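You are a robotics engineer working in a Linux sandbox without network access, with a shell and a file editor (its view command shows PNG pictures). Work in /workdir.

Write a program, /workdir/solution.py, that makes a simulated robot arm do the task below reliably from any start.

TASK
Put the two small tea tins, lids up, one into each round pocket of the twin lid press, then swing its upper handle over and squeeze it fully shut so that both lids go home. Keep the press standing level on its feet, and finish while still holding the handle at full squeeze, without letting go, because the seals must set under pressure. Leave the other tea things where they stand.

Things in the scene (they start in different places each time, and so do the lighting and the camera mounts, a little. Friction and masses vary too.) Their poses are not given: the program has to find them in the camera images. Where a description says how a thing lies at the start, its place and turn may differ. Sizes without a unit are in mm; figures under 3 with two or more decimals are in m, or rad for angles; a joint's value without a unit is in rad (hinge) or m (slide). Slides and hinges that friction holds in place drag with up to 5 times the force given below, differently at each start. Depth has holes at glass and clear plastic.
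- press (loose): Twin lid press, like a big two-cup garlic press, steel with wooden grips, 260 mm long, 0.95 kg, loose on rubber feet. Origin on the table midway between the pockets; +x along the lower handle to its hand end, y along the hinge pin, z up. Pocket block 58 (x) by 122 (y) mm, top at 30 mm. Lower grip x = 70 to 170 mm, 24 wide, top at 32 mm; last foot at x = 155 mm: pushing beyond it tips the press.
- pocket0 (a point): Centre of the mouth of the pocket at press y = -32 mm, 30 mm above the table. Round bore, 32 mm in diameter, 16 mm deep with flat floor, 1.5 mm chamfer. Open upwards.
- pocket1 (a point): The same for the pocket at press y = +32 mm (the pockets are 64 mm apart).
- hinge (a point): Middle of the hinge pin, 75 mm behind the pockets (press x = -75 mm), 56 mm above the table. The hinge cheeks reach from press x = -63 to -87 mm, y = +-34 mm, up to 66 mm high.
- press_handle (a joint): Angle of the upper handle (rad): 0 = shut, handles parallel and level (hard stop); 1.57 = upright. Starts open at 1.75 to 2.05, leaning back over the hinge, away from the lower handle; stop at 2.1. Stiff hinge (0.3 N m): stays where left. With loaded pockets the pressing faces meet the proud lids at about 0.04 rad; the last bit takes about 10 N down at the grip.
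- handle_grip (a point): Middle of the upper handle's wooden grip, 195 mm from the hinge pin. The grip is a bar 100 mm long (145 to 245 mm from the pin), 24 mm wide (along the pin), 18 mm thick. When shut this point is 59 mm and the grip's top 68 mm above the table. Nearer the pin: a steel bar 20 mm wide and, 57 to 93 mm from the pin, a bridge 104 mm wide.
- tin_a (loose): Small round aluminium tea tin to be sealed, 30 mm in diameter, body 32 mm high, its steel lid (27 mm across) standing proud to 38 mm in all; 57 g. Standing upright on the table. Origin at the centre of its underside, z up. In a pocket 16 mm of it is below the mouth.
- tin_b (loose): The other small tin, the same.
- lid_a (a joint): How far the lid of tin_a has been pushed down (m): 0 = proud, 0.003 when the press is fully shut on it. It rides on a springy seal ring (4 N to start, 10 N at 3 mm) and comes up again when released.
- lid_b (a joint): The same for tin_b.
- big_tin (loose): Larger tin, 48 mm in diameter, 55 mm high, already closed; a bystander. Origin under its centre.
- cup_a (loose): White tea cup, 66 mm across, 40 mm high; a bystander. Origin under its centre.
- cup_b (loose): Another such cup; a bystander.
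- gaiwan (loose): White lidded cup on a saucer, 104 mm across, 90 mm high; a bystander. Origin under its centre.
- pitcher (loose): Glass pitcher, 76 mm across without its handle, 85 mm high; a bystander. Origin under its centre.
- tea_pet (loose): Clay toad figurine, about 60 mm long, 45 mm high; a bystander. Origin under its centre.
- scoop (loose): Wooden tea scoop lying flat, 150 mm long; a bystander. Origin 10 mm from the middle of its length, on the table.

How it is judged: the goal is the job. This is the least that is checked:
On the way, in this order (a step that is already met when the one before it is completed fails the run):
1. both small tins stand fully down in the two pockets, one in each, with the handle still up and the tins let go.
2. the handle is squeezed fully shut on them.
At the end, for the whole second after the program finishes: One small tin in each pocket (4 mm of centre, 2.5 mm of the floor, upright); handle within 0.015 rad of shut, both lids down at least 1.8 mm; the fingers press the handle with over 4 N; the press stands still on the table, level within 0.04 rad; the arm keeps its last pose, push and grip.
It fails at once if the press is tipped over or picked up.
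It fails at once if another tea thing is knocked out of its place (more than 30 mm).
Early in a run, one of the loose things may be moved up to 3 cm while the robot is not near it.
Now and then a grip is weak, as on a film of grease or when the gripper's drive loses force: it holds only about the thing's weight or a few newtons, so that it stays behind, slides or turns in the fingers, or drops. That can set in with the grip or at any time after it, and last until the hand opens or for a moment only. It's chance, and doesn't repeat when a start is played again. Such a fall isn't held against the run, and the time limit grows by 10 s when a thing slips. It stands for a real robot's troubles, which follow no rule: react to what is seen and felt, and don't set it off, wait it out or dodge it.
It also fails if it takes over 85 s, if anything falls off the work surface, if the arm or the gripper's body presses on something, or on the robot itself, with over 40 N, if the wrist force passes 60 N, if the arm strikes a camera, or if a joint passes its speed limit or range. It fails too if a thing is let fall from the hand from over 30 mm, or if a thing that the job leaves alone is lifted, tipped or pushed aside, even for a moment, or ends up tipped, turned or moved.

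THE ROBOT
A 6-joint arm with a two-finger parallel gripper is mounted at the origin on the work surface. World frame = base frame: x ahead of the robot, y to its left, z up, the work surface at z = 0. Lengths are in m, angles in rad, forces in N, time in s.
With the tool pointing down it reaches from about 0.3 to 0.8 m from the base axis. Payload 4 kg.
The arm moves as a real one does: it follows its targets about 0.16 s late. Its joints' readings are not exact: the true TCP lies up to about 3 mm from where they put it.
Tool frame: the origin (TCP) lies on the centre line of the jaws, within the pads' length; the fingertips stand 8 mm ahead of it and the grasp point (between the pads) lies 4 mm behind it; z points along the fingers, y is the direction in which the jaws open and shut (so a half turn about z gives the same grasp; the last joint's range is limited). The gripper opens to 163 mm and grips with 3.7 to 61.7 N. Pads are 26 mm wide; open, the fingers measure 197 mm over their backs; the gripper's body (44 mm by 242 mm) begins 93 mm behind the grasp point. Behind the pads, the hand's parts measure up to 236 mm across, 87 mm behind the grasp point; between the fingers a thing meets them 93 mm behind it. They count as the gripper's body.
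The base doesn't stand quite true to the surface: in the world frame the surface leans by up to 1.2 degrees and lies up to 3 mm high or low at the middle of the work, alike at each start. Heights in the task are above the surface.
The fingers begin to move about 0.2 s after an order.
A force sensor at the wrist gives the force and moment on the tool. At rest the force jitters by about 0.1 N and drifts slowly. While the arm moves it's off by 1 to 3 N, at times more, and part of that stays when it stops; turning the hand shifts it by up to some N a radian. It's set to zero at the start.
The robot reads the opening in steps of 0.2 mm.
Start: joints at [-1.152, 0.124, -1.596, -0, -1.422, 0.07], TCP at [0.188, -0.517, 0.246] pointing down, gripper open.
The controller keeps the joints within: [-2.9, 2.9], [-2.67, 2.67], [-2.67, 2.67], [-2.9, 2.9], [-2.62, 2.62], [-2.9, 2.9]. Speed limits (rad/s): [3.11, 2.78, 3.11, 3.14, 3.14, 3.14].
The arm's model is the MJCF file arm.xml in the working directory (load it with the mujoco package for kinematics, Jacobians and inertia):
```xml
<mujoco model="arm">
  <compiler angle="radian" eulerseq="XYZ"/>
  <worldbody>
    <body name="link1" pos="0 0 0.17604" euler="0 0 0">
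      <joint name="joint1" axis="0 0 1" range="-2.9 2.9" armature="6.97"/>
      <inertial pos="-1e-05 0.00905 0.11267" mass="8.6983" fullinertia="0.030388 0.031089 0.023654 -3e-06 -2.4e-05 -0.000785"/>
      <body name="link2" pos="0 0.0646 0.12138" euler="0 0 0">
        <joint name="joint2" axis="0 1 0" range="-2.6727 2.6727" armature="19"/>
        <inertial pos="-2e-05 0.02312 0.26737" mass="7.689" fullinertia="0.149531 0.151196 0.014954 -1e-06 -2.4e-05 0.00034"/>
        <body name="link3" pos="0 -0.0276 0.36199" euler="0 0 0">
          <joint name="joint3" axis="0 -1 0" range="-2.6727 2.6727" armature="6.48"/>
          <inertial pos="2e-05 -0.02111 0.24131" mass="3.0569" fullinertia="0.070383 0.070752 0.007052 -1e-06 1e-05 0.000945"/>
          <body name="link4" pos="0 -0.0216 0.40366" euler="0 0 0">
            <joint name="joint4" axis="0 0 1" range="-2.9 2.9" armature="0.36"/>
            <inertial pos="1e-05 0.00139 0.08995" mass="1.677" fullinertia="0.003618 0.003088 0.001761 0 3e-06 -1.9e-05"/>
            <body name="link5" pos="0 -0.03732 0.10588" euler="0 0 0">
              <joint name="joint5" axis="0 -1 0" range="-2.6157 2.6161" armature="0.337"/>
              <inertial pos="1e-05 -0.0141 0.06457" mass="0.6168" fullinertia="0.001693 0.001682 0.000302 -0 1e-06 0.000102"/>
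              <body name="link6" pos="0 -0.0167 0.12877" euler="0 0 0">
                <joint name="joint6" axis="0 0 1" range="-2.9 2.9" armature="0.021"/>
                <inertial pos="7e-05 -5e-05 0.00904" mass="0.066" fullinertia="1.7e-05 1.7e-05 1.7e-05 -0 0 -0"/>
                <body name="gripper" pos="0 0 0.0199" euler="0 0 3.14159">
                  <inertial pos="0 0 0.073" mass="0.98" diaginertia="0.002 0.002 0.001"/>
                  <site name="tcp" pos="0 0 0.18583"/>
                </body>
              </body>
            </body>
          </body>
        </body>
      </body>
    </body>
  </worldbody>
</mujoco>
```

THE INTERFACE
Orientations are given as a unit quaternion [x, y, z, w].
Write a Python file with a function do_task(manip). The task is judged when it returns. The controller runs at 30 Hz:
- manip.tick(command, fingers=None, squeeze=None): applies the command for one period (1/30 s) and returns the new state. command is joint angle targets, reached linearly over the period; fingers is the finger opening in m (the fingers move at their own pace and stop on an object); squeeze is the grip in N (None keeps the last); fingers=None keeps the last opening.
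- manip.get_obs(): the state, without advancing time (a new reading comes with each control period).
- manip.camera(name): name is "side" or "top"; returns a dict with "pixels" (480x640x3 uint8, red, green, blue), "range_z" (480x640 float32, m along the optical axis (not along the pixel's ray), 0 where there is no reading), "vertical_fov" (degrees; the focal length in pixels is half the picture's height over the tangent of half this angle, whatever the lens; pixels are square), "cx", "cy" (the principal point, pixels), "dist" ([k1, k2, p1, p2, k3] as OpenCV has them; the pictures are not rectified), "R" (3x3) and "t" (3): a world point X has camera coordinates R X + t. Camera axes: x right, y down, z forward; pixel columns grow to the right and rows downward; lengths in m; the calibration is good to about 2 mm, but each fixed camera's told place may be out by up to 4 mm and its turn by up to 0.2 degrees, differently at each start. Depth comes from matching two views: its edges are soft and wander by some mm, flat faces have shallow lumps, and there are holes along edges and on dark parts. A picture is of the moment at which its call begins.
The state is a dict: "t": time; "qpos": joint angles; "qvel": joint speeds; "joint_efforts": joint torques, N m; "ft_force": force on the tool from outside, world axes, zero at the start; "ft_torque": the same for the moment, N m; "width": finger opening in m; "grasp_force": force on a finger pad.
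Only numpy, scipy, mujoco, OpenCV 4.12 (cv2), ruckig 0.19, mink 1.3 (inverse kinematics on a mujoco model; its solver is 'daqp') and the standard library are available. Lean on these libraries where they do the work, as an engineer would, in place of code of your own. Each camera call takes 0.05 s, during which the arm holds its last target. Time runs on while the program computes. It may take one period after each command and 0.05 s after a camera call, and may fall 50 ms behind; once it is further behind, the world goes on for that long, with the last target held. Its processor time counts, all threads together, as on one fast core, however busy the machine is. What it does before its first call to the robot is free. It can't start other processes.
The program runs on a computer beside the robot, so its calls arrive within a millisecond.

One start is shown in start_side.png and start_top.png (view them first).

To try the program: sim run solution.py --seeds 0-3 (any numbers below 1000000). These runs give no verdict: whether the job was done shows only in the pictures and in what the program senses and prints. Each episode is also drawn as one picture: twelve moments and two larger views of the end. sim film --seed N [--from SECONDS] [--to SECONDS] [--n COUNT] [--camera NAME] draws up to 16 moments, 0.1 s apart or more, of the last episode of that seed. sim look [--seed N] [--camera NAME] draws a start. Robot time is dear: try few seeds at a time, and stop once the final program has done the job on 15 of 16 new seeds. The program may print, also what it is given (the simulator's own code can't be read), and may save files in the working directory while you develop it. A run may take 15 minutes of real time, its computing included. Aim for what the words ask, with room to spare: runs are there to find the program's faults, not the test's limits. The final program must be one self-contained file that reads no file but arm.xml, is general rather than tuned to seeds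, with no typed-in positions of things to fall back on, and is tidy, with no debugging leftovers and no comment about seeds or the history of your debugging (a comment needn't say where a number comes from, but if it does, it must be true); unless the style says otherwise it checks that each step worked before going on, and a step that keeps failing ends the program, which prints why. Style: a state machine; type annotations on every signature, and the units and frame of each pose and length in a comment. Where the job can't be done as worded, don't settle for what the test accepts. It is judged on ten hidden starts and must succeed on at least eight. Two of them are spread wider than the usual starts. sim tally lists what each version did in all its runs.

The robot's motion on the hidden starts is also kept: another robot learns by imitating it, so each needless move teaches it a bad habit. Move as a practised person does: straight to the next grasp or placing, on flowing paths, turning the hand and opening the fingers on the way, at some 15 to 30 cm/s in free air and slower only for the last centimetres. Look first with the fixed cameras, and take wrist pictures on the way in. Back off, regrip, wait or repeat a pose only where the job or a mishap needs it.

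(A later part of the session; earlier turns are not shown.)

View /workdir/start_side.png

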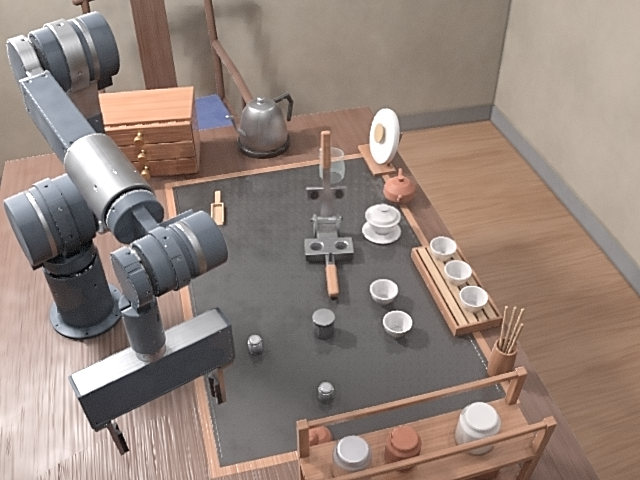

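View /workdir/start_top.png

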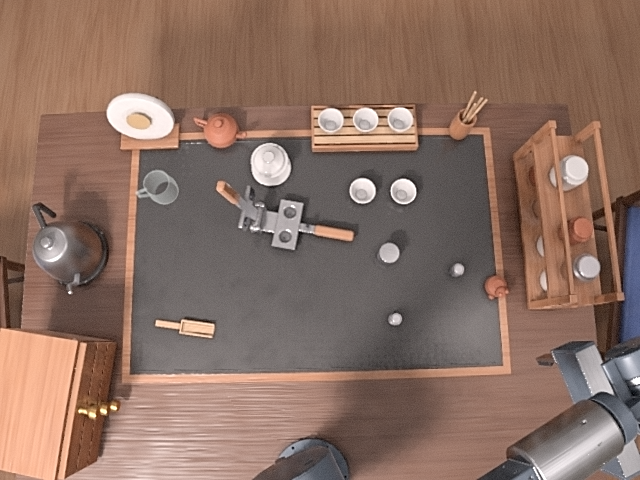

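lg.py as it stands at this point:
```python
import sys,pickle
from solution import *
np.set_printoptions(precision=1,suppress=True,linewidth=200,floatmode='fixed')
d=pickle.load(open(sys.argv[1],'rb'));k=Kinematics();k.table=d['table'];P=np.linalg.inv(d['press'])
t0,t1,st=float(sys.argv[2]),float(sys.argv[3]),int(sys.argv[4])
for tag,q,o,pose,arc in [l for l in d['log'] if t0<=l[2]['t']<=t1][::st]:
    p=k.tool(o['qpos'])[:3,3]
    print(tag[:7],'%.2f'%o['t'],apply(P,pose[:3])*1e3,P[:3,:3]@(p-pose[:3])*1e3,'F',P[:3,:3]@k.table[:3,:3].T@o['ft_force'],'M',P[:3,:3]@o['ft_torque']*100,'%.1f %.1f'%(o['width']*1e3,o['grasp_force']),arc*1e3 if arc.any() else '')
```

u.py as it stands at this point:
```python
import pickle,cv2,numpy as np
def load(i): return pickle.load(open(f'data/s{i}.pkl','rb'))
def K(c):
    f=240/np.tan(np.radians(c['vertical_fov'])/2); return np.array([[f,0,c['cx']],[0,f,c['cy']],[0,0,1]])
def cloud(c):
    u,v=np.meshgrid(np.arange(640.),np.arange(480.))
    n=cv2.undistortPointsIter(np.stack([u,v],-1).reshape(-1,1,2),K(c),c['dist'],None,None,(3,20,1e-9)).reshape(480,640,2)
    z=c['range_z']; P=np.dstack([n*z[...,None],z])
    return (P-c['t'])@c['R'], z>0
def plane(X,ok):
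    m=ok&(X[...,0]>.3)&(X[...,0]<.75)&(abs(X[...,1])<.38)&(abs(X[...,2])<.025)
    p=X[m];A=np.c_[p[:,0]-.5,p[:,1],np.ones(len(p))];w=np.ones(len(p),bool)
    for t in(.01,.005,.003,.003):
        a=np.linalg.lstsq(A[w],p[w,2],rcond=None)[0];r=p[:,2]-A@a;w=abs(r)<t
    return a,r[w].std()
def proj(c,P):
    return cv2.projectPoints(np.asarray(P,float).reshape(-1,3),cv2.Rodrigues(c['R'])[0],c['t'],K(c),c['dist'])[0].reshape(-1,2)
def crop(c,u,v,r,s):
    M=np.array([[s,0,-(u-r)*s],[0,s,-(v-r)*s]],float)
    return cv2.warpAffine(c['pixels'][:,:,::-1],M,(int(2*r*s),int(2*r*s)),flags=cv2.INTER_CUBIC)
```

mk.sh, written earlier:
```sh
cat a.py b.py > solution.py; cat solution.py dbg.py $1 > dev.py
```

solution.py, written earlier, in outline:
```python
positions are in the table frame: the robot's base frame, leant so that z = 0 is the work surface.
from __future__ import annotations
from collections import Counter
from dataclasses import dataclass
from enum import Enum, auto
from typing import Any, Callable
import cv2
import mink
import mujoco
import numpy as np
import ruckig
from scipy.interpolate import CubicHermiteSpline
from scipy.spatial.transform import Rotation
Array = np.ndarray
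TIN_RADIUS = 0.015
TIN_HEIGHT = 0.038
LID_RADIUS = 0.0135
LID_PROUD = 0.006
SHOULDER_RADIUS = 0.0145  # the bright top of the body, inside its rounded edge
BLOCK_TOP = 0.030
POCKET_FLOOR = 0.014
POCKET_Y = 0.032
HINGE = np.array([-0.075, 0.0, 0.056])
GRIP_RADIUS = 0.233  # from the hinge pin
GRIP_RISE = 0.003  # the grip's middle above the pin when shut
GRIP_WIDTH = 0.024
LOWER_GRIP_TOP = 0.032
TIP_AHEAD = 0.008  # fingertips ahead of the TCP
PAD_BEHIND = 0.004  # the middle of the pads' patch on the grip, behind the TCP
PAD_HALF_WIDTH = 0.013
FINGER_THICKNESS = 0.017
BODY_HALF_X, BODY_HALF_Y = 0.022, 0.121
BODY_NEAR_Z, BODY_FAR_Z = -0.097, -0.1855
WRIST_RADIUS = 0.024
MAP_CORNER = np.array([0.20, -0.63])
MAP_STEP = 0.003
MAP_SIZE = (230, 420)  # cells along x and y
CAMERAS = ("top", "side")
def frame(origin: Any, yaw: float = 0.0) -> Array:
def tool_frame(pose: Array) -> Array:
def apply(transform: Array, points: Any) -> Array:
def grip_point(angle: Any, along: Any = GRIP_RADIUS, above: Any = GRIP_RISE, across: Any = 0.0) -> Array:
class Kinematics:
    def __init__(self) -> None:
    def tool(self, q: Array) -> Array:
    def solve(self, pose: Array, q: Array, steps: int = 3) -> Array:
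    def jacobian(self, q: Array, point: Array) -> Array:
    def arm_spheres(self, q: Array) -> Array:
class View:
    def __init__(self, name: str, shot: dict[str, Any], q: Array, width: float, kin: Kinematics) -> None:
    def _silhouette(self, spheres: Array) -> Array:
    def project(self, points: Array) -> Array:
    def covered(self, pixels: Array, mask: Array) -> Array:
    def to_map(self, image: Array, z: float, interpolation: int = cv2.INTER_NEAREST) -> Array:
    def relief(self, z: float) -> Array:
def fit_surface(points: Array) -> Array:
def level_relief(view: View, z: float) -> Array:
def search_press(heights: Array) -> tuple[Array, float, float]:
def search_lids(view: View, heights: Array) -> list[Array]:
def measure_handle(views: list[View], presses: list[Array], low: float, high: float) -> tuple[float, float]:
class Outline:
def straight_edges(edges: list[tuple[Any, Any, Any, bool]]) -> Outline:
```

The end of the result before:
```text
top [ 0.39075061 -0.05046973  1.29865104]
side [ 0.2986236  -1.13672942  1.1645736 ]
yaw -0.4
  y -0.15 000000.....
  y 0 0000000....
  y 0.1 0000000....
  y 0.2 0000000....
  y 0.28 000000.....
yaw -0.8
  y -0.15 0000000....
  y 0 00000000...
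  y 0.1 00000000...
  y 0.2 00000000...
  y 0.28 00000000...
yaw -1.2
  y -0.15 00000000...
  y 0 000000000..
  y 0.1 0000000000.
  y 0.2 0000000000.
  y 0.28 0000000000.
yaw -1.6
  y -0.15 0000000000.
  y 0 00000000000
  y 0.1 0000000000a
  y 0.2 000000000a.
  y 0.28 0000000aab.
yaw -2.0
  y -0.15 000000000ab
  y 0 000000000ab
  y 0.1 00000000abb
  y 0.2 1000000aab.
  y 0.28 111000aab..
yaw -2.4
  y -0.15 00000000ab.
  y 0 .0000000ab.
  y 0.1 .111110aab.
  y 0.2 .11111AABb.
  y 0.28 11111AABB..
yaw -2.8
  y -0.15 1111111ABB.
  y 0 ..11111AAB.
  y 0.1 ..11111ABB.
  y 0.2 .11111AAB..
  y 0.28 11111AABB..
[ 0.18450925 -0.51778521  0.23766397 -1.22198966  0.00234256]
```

```bash
cd /workdir && cat > tp.py <<'E'
import pickle,glob,copy
from solution import *
rng=np.random.default_rng(0)
for f in sorted(glob.glob('data/r*.pkl')):
    try: d=pickle.load(open(f,'rb'))
    except Exception: continue
    S=d['shots'];k=Kinematics();k.table=d['table']
    V=[View(n,c,o['qpos'],o['width'],k) for t,n,o,c in S if t=='carry_tin'][:3]
    if len(V)<3 or V[1].name!='top': continue
    out=[]
    for i in range(10):
        sc=Scene(k);sc.cal.hand=[(Sighting(**s),p,J) for s,p,J in d['hand']];sc.cal.things={n:{c:Sighting(**s) for c,s in x.items()} for n,x in d['things'].items()}
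        a=rng.uniform(0,6.3);dl=rng.uniform(.005,.03)*np.array([np.cos(a),np.sin(a),0])
        for s in sc.cal.things['press'].values(): s.point=s.point+dl
        sc.cal.solve();sc.press_yaw=d['yaw']+rng.uniform(-.05,.05);e=[]
        for v in V:
            sc.track_press(v);e.append(np.linalg.norm(apply(sc.press,[0,.032,0])[:2]-apply(d['press'],[0,.032,0])[:2])*1e3)
        out.append('%.0f/%.0f/%.1f'%tuple(e))
    print(f,*out)
E
python tp.py
cat > hf.py <<'E'
def HOOK(job,sp):
    def ps(): job.half_turns=1;job.reach_tilt=.4;print('  can',job.can_swing())
    job.plan_swing=ps
E
sh mk.sh hf.py; sim run dev.py --seeds 11
```

```text
data/r27870.pkl 13/0/0.5 25/1/0.5 23/1/0.5 26/0/0.5 5/1/0.6 27/27/1.9 14/14/1.9 22/22/1.9 14/1/0.6 22/0/0.5
data/r39577.pkl 16/1/0.5 19/1/0.5 27/1/0.5 19/1/0.5 14/1/0.5 11/1/0.5 27/1/0.5 26/1/0.5 9/1/0.5 12/1/0.5
data/r48483.pkl 10/1/0.5 12/1/0.5 28/28/3.9 22/1/0.5 29/1/0.5 21/1/0.6 16/1/0.6 18/1/0.5 24/1/0.5 8/1/0.4
data/r54414.pkl 29/0/0.2 29/0/0.2 31/0/0.2 18/0/0.2 29/0/0.2 15/0/0.2 24/0/0.2 22/0/0.2 17/0/0.2 25/0/0.2
seed 11: ran (25.16 s, 0.21 s of it while the program computed)
  peaks (forces smoothed over 0.04 s; joint_speed as a share of its limit): {'wrist_N': 32.22, 'joint_speed': 0.4}
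  printed:
      can True
    1.7 s, REACH_TIN: the hand met something
      touch depth 1.2 w 28.7>28.7 lat [0.1 0.9] Flat 2.2
      touch depth 16.8 w 28.7>28.7 lat [ 0.4 -0.3] Flat 3.6
      touch depth 16.7 w 28.7>28.7 lat [ 0.1 -0. ] Flat 2.9
    DONE
    survey@0.1 reach_tin@0.1 find_tin@1.7 reach_tin@1.8 grip_tin@3.3 carry_tin@3.7 seat_tin@6.7 reach_tin@8.9 grip_tin@11.6 carry_tin@12.1 seat_tin@14.8 reach_handle@16.4 swing_handle@18.6 squeeze@21.5 end 22.8
      swing F max 17.2 med 11.5 arc [-24.1   7.8  -0.3] meas [-14.5   4.2   0.2] rises [-16, -16, 15, 13] turns 1 th 1.82 F [-7.1  0.4 31.2] press [516.4  51.7] -2.19
      1s later [-3.2  1.1 26.2] 0.023595 59.97774124145508
      slid [4.6 1.4 0. ] -0.004 0.98
    data/r39577.pkl
seed 11 drawn, picture: /workdir/pics/film_38_11.png
1 run
```

```bash
cd /workdir && python lg.py data/r39577.pkl 0 3.4 3 | cut -c1-110; python - <<'E'
import pickle,glob,numpy as np
for f in sorted(glob.glob('data/r*.pkl')):
    try: d=pickle.load(open(f,'rb'))
    except Exception: continue
    print(f,[(t,round(max([np.linalg.norm(l[2]['ft_force']) for l in d['log'] if l[0]==t] or [0]),1)) for t in('reach_tin','grip_tin','carry_tin','seat_tin','reach_handle')])
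E
```

```text
reach_t 0.34 [656.2  57.2 238.4] [ 0.0 -0.0  0.0] F [-0.0 -0.0 -0.0] M [-0.1  0.1 -0.0] 163.3 0.0 
reach_t 0.44 [655.0  58.0 237.7] [ 1.7 -1.0  1.0] F [0.4 0.2 0.0] M [-1.1 -1.3 -0.7] 163.3 0.0 
reach_t 0.54 [650.0  61.5 234.5] [ 6.1 -3.9  4.4] F [ 0.4 -0.4 -0.0] M [-1.3 -0.9 -1.4] 161.0 0.0 
reach_t 0.64 [639.6  68.7 228.1] [13.1 -8.5  9.3] F [-0.1 -0.5 -0.1] M [-1.9 -2.9 -0.5] 145.0 0.0 
reach_t 0.74 [624.3  79.4 218.7] [ 20.6 -13.7  14.1] F [ 0.7 -0.4 -0.3] M [-2.4 -2.8 -1.0] 125.9 0.0 
reach_t 0.84 [606.7  91.6 207.9] [ 25.9 -17.2  17.3] F [0.8 1.0 0.3] M [-1.2 -2.5 -0.7] 106.3 0.0 
reach_t 0.94 [588.8 104.1 196.8] [ 27.8 -18.6  18.4] F [0.3 1.2 0.0] M [0.4 0.1 0.6] 86.5 0.0 
reach_t 1.04 [570.9 116.6 185.8] [ 28.3 -19.0  18.5] F [-0.2 -0.6  0.0] M [1.4 0.6 0.2] 66.8 0.0 
reach_t 1.14 [553.1 129.0 174.7] [ 28.4 -19.1  18.4] F [-0.2 -0.0 -2.1] M [ 0.7  1.5 -0.3] 55.6 0.0 
reach_t 1.24 [535.2 141.5 163.7] [ 28.5 -19.2  18.5] F [-0.6 -0.9 -0.2] M [2.3 1.1 0.3] 54.1 0.0 
reach_t 1.39 [508.3 160.2 147.1] [ 27.6 -20.5  16.2] F [-0.6  1.6 -1.1] M [4.9 6.2 1.1] 54.0 0.0 
reach_t 1.49 [490.4 172.3 136.1] [ 28.3 -21.9  15.6] F [-0.2  1.6  0.2] M [-0.7 -1.0 -0.3] 54.0 0.0 
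reach_t 1.59 [472.5 184.7 125.1] [ 28.5 -21.7  16.0] F [-0.2 -0.6  0.0] M [ 1.6  1.0 -0.4] 54.0 0.0 
reach_t 1.69 [454.6 197.2 114.0] [ 28.5 -21.8  16.1] F [-5.6 -9.5  4.9] M [-57.1  10.5 -53.6] 54.0 0.0 
reach_t 1.89 [482.7 175.6 129.9] [-7.5  4.6 -7.3] F [-0.4  0.3  0.2] M [ 1.2 -1.7  0.6] 54.0 0.0 
reach_t 2.04 [477.6 179.3 126.8] [ 3.0 -1.8  3.0] F [-0.5  0.4  0.9] M [ 0.0 -2.8  0.4] 54.0 0.0 
reach_t 2.14 [466.6 187.3 120.2] [13.5 -9.9  8.5] F [-0.2  0.3  0.5] M [-2.6 -4.6 -1.0] 54.0 0.0 
reach_t 2.24 [450.2 199.2 110.3] [ 23.5 -18.2  13.2] F [ 0.3 -0.7  0.3] M [-4.2 -5.1 -0.4] 54.0 0.0 
reach_t 2.34 [431.8 212.6  99.2] [ 29.0 -21.7  16.1] F [0.1 0.8 0.1] M [-0.6 -2.6 -0.1] 54.0 0.0 
reach_t 2.49 [408.3 229.8  85.0] [ 26.2 -19.9  13.9] F [-0.5  1.7  0.6] M [6.0 5.7 0.7] 54.0 0.0 
reach_t 2.59 [399.9 237.3  79.7] [ 19.0 -16.6   8.8] F [-0.8 -0.1  0.0] M [3.0 3.8 0.5] 54.0 0.0 
reach_t 2.69 [397.1 239.6  74.4] [10.1 -9.9  6.5] F [-1.5  0.7  0.4] M [4.6 5.7 0.2] 54.0 0.0 
reach_t 2.79 [396.9 239.8  64.3] [ 4.0 -4.2 11.0] F [-1.3  1.6  0.9] M [4.3 4.5 1.1] 54.0 0.0 
reach_t 2.89 [396.9 239.8  51.4] [ 1.8 -0.9 17.7] F [-1.3  0.3  0.8] M [ 0.5  2.5 -0.1] 54.0 0.0 
reach_t 2.99 [396.9 239.8  39.0] [ 1.4  2.1 21.7] F [-0.8  0.0  1.0] M [ 3.6  1.1 -0.4] 54.0 0.0 
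reach_t 3.09 [396.9 239.8  30.8] [ 1.0  1.4 16.7] F [-0.5  0.8  1.0] M [ 1.5  0.4 -0.1] 54.0 0.0 
reach_t 3.19 [396.9 239.8  28.8] [ 0.6 -0.7  6.3] F [-0.6 -0.0 -0.6] M [-0.0  1.1 -0.4] 54.0 0.0 
grip_ti 3.29 [396.9 239.8  28.8] [ 0.4 -1.3  0.4] F [-0.7  0.0 -0.5] M [ 0.4  0.7 -0.1] 54.0 0.0 
grip_ti 3.39 [396.9 239.8  28.8] [ 0.2 -0.5 -0.2] F [-0.9  0.1  0.1] M [ 1.7  0.7 -0.8] 54.0 0.0 
data/r21364.pkl [('reach_tin', np.float64(2.1)), ('grip_tin', np.float64(2.4)), ('carry_tin', np.float64(2.9)), ('seat_tin', np.float64(25.3)), ('reach_handle', np.float64(2.7))]
data/r27870.pkl [('reach_tin', np.float64(2.6)), ('grip_tin', np.float64(1.0)), ('carry_tin', np.float64(2.7)), ('seat_tin', np.float64(21.8)), ('reach_handle', np.float64(3.8))]
data/r3116.pkl [('reach_tin', 0), ('grip_tin', 0), ('carry_tin', 0), ('seat_tin', 0), ('reach_handle', np.float64(2.5))]
data/r31554.pkl [('reach_tin', np.float64(2.5)), ('grip_tin', np.float64(1.2)), ('carry_tin', np.float64(2.6)), ('seat_tin', np.float64(14.8)), ('reach_handle', np.float64(5.4))]
data/r36572.pkl [('reach_tin', np.float64(2.8)), ('grip_tin', np.float64(1.4)), ('carry_tin', np.float64(3.2)), ('seat_tin', np.float64(31.1)), ('reach_handle', np.float64(5.3))]
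data/r39577.pkl [('reach_tin', np.float64(12.1)), ('grip_tin', np.float64(2.0)), ('carry_tin', np.float64(2.7)), ('seat_tin', np.float64(24.0)), ('reach_handle', np.float64(13.9))]
data/r39617.pkl [('reach_tin', np.float64(2.6)), ('grip_tin', np.float64(3.3)), ('carry_tin', np.float64(3.2)), ('seat_tin', np.float64(20.3)), ('reach_handle', np.float64(6.8))]
data/r48483.pkl [('reach_tin', np.float64(8.4)), ('grip_tin', np.float64(1.1)), ('carry_tin', np.float64(3.4)), ('seat_tin', np.float64(26.4)), ('reach_handle', np.float64(4.9))]
data/r53837.pkl [('reach_tin', np.float64(7.9)), ('grip_tin', np.float64(2.0)), ('carry_tin', np.float64(2.3)), ('seat_tin', np.float64(17.2)), ('reach_handle', np.float64(15.3))]
data/r54414.pkl [('reach_tin', np.float64(2.3)), ('grip_tin', np.float64(2.1)), ('carry_tin', np.float64(2.7)), ('seat_tin', np.float64(15.2)), ('reach_handle', np.float64(3.4))]
data/r76043.pkl [('reach_tin', np.float64(119.8)), ('grip_tin', np.float64(0.9)), ('carry_tin', np.float64(2.2)), ('seat_tin', 0), ('reach_handle', 0)]
data/r77305.pkl [('reach_tin', np.float64(3.4)), ('grip_tin', np.float64(1.6)), ('carry_tin', np.float64(3.1)), ('seat_tin', np.float64(17.2)), ('reach_handle', np.float64(2.3))]
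data/r91471.pkl [('reach_tin', np.float64(2.8)), ('grip_tin', np.float64(1.5)), ('carry_tin', np.float64(3.4)), ('seat_tin', np.float64(24.6)), ('reach_handle', np.float64(3.2))]
```

```bash
cd /workdir && sim film --seed 11 --from 1.3 --to 1.9 --n 6 --camera top; python - <<'E'
import pickle,glob,numpy as np
for f in ('48483','53837','39577'):
    d=pickle.load(open('data/r%s.pkl'%f,'rb'));L=d['log']
    for i,l in enumerate(L):
        if l[0] in('reach_tin','reach_handle') and np.linalg.norm(l[2]['ft_force'])>6: print(f,l[0],round(l[2]['t'],2),l[2]['ft_force'].round(1),l[3].round(3),[x[0] for x in (L[i-8],)],l[2]['width'])
E
```

```text
picture: /workdir/pics/part_3_11.png
48483 reach_tin 8.17 [ 5.5 -1.8  6. ] [ 0.509  0.173  0.043 -1.864  0.   ] ['seat_tin'] 0.042405
48483 reach_tin 8.2 [ 5.1 -1.6  5.5] [ 0.509  0.173  0.043 -1.864  0.   ] ['seat_tin'] 0.04323
48483 reach_tin 8.23 [ 4.5 -1.2  5. ] [ 0.509  0.172  0.044 -1.864  0.   ] ['seat_tin'] 0.04356
48483 reach_tin 8.27 [3.3 0.6 5.1] [ 0.51   0.17   0.046 -1.864  0.   ] ['seat_tin'] 0.043725
53837 reach_tin 9.12 [0.2 0.1 7.9] [ 0.651  0.153  0.043 -1.72   0.   ] ['seat_tin'] 0.044055
53837 reach_tin 9.16 [0.1 0.2 7.9] [ 0.651  0.153  0.044 -1.72   0.   ] ['seat_tin'] 0.044055
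53837 reach_tin 9.19 [0.8 0.3 7.5] [ 0.651  0.152  0.045 -1.72   0.   ] ['seat_tin'] 0.044055
53837 reach_tin 9.22 [0.9 0.5 6.8] [ 0.651  0.15   0.046 -1.72   0.   ] ['seat_tin'] 0.044055
53837 reach_handle 18.52 [-1.6  0.  15.2] [ 0.588  0.163  0.042 -1.721  0.   ] ['seat_tin'] 0.044055
39577 reach_tin 1.69 [-4.4 10.1  5. ] [ 0.414 -0.433  0.114  0.468 -0.001] ['reach_tin'] 0.053955
39577 reach_handle 16.48 [ 3.8 -1.7 13.2] [0.542 0.033 0.042 0.954 0.   ] ['seat_tin'] 0.035145
39577 reach_handle 16.51 [ 5.7 -3.  11.6] [0.542 0.033 0.042 0.954 0.   ] ['seat_tin'] 0.039599999999999996
39577 reach_handle 16.54 [ 6.9 -3.9 10.5] [0.542 0.033 0.043 0.954 0.   ] ['seat_tin'] 0.041745
39577 reach_handle 16.57 [ 7.6 -4.3  9.9] [0.542 0.033 0.044 0.954 0.   ] ['seat_tin'] 0.0429
39577 reach_handle 16.61 [ 7.  -3.6  8.8] [0.542 0.033 0.046 0.954 0.   ] ['seat_tin'] 0.043395
39577 reach_handle 16.64 [ 4.  -0.9  4.4] [0.542 0.033 0.049 0.954 0.   ] ['seat_tin'] 0.043725
```

View /workdir/pics/part_3_11.png

```bash
cd /workdir && python lg.py data/r39577.pkl 15.9 16.9 1 | cut -c1-120; python - <<'E'
import pickle,numpy as np,cv2
from u import *
ims=[]
for i in (0,1,2,3):
    s=load(i);c=s['top'] if 'top' in s else s[0]
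    H=np.zeros((300,260),np.float32)
    for n in('top','side'):
        X,ok=cloud(s[n]);X=X[ok];u=((X[:,0]-0)/.004).astype(int);v=((X[:,1]+.8)/.005).astype(int);m=(u>=0)&(u<260)&(v>=0)&(v<300)
        np.maximum.at(H,(v[m],u[m]),X[m,2])
    im=cv2.applyColorMap(np.uint8(np.clip(H/.3,0,1)*255),cv2.COLORMAP_JET)
    for y in(-.6,-.5,-.4): cv2.line(im,(0,int((y+.8)/.005)),(20,int((y+.8)/.005)),(255,255,255))
    for x in(.4,.6,.8): cv2.line(im,(int(x/.004),0),(int(x/.004),10),(255,255,255))
    ims.append(cv2.resize(im,None,fx=1.8,fy=2.25,interpolation=0))
cv2.imwrite('pics/z.png',np.hstack(ims))
E
```

View /workdir/pics/z.png

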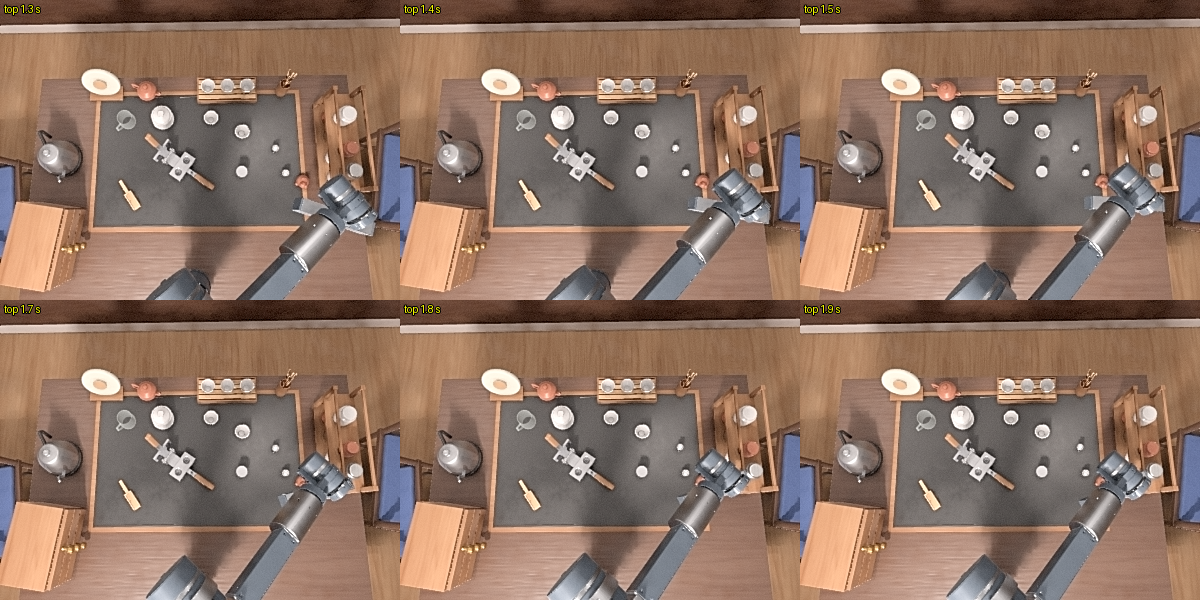

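```text
seat_ti 15.91 [ 0.8 31.9 42.0] [-0.0  0.0  2.4] F [-0.9  0.6 -0.2] M [12.9  4.8  0.1] 28.7 15.0 
seat_ti 15.94 [ 0.8 31.9 41.6] [-0.0  0.0  2.2] F [-1.2  0.8 -0.3] M [14.3  5.1 -0.3] 28.7 15.0 
seat_ti 15.97 [ 0.8 31.9 41.2] [-0.0  0.0  2.0] F [-1.3  0.7 -0.3] M [14.5  5.9  0.1] 28.7 15.0 
seat_ti 16.01 [ 0.8 31.9 40.8] [-0.0  0.0  1.9] F [-1.2  0.8 -0.2] M [13.7  5.4 -0.2] 28.7 15.0 
seat_ti 16.04 [ 0.8 31.9 40.4] [-0.0  0.0  1.9] F [-1.4  0.5 -0.2] M [13.0  4.6 -0.6] 28.7 15.0 
seat_ti 16.07 [ 0.8 31.9 40.0] [-0.0  0.0  1.8] F [-1.2  0.4 -0.1] M [11.3  5.2 -0.2] 28.7 15.0 
seat_ti 16.11 [ 0.8 31.9 39.6] [-0.0  0.0  1.9] F [-1.3  0.5 -0.3] M [ 9.7  4.0 -0.4] 28.7 15.0 
seat_ti 16.14 [ 0.8 31.9 39.2] [-0.0  0.0  1.9] F [-0.9  0.5 -0.3] M [ 9.4  3.4 -0.5] 28.7 15.0 
seat_ti 16.18 [ 0.8 31.9 38.8] [-0.0  0.0  1.9] F [-1.2  0.5 -0.0] M [ 8.7  3.9 -0.6] 28.7 15.0 
seat_ti 16.21 [ 0.8 31.9 38.4] [-0.0  0.1  2.0] F [ 1.1 -2.4 11.1] M [-62.1 -49.8  -0.8] 28.7 20.4 
seat_ti 16.24 [ 0.8 32.0 42.0] [-0.0  0.0 -1.6] F [ 2.1 -3.8 22.4] M [-97.7 -72.0  -1.8] 28.7 26.4 
seat_ti 16.27 [ 0.8 32.0 42.0] [-0.0  0.0 -1.6] F [ 2.3 -4.2 23.5] M [-102.2  -75.7   -0.9] 28.7 26.9 
seat_ti 16.31 [ 0.8 32.0 42.0] [-0.0  0.0 -1.6] F [ 2.2 -4.2 23.6] M [-104.0  -75.5   -0.7] 28.7 26.9 
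seat_ti 16.34 [ 0.8 32.0 42.0] [-0.0  0.0 -1.6] F [ 2.2 -4.1 23.4] M [-103.4  -74.7   -1.0] 28.7 26.9 
seat_ti 16.38 [ 0.8 32.0 42.0] [-0.0  0.0 -1.6] F [ 1.7 -3.6 22.9] M [-90.8 -64.9  -1.5] 28.7 26.6 
seat_ti 16.41 [ 0.8 32.0 42.0] [ 0.0  0.0 -1.6] F [ 1.1 -2.9 20.5] M [-72.6 -51.4  -1.0] 28.7 25.4 
seat_ti 16.44 [ 0.8 32.0 42.0] [-0.0  0.1 -1.5] F [-0.8  1.8 15.3] M [40.8 -9.4  0.0] 30.9 7.6 
reach_h 16.48 [ 0.8 32.0 42.0] [-0.0  0.1 -1.5] F [-0.6  3.9 13.3] M [71.3 -7.9  0.6] 35.1 6.6 [1838.6   -0.0    0.0]
reach_h 16.51 [ 0.8 32.0 42.2] [-0.1  0.1 -1.8] F [-0.7  6.3 11.7] M [109.1  -5.7   2.2] 39.6 5.7 [1838.6   -0.0    0.0]
reach_h 16.54 [ 0.8 32.0 42.8] [-0.1  0.1 -2.3] F [-0.7  7.7 10.6] M [135.0  -4.9   2.1] 41.7 5.2 [1838.6   -0.0    0.0]
reach_h 16.57 [ 0.8 32.0 44.0] [-0.1  0.1 -3.5] F [-0.8  8.5 10.1] M [148.3  -4.5   1.6] 42.9 4.9 [1838.6   -0.0    0.0]
reach_h 16.61 [ 0.8 32.0 45.8] [-0.1  0.1 -5.4] F [-1.0  7.7  8.9] M [133.7   0.1   1.7] 43.4 4.3 [1838.6   -0.0    0.0]
reach_h 16.64 [ 0.8 32.0 48.7] [-0.0  0.1 -8.1] F [-1.5  3.7  4.5] M [66.1  8.9 -0.5] 43.7 2.1 [1838.6   -0.0    0.0]
reach_h 16.68 [ 0.8 32.0 52.5] [  0.2  -0.2 -11.8] F [-0.9 -0.3 -0.2] M [ 2.0  2.4 -0.7] 43.9 0.0 [1838.6   -0.0    0.0]
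reach_h 16.71 [ 0.8 32.0 57.3] [  0.8  -0.9 -16.0] F [-1.0 -0.2  0.3] M [ 3.8  3.3 -0.2] 43.9 0.0 [1838.6   -0.0    0.0]
reach_h 16.74 [ 0.8 32.0 63.1] [  1.6  -1.7 -20.8] F [-0.7 -0.5 -0.5] M [ 1.1  0.9 -0.0] 43.9 0.0 [1838.6   -0.0    0.0]
reach_h 16.77 [ 0.8 32.0 69.9] [  2.3  -2.5 -25.7] F [-0.7 -0.7 -1.1] M [-0.5 -0.9 -0.3] 44.1 0.0 [1838.6   -0.0    0.0]
reach_h 16.81 [ 0.8 32.0 77.6] [  2.8  -3.1 -30.5] F [-0.2 -0.5 -1.6] M [ 0.2 -1.1 -0.1] 44.1 0.0 [1838.6   -0.0    0.0]
reach_h 16.84 [ 0.8 32.0 86.2] [  3.0  -3.2 -34.7] F [-0.6 -0.2 -1.0] M [-0.6 -1.2  0.1] 44.1 0.0 [1838.6   -0.0    0.0]
reach_h 16.88 [ 0.8 32.0 95.4] [  2.8  -3.1 -38.3] F [-1.5  0.2 -0.9] M [ 0.5 -0.8 -0.6] 44.1 0.0 [1838.6   -0.0    0.0]
Traceback (most recent call last):
  File "<stdin>", line 5, in <module>
KeyError: 0
```

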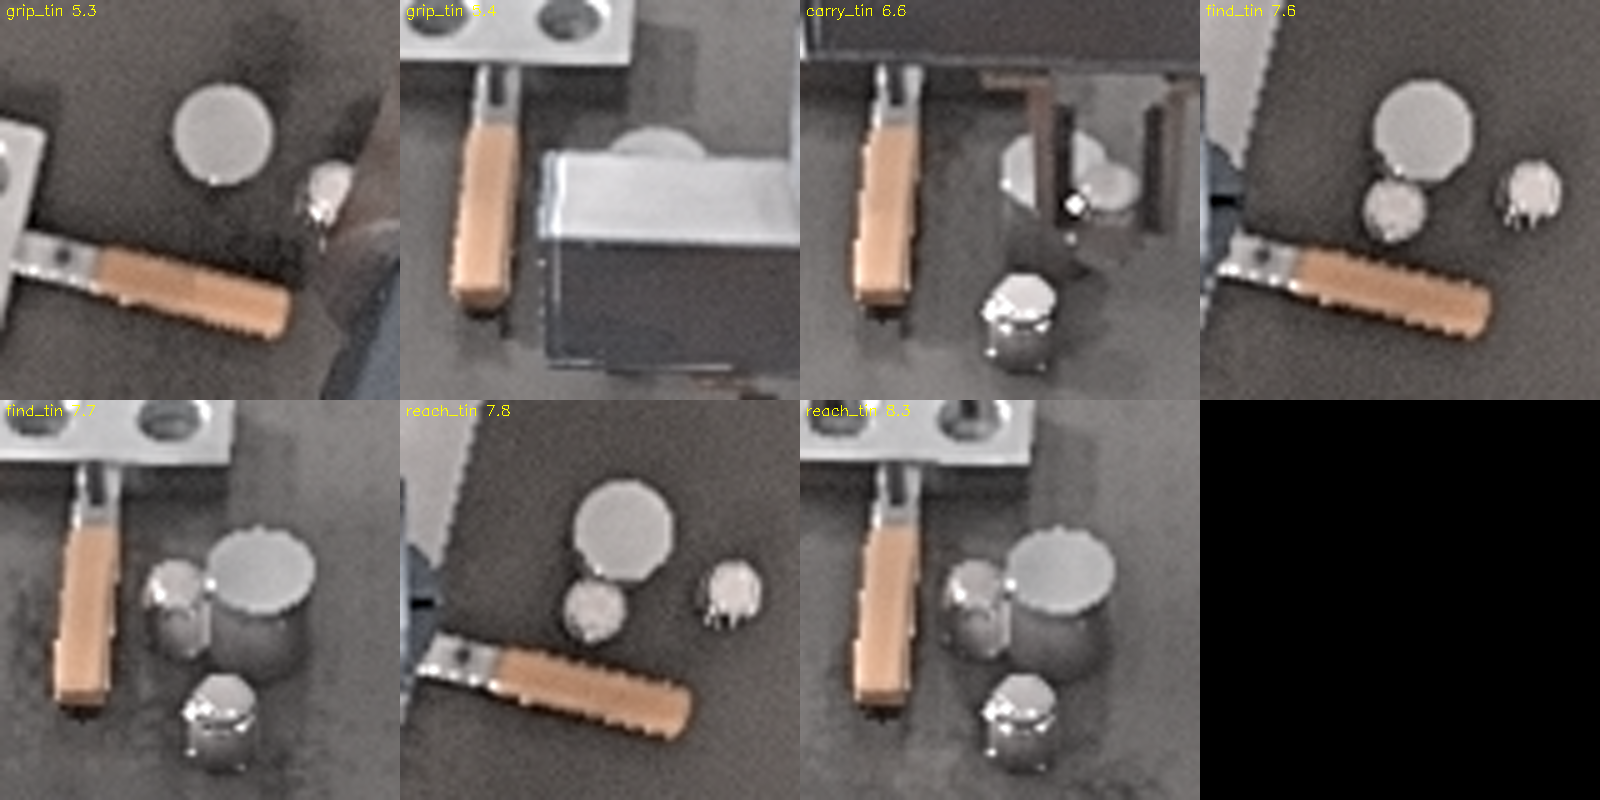

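```bash
cd /workdir && python - <<'E'
import pickle,numpy as np,cv2
from u import *
ims=[]
for f in ('39577','31554'):
  S=pickle.load(open('data/r%s.pkl'%f,'rb'))['shots']
  for k in (0,1):
    H=np.zeros((300,260),np.float32)
    X,ok=cloud(S[k][3]);X=X[ok];u=((X[:,0]-0)/.004).astype(int);v=((X[:,1]+.8)/.005).astype(int);m=(u>=0)&(u<260)&(v>=0)&(v<300)
    np.maximum.at(H,(v[m],u[m]),X[m,2])
    im=cv2.applyColorMap(np.uint8(np.clip(H/.3,0,1)*255),cv2.COLORMAP_JET)
    for y in(-.6,-.5,-.4,0,.4): cv2.line(im,(0,int((y+.8)/.005)),(20,int((y+.8)/.005)),(255,255,255))
    for x in(.4,.6,.8): cv2.line(im,(int(x/.004),0),(int(x/.004),10),(255,255,255))
    ims.append(cv2.resize(im,None,fx=1.8,fy=2.25,interpolation=0))
cv2.imwrite('pics/z.png',np.hstack(ims))
E
```

View /workdir/pics/z.png

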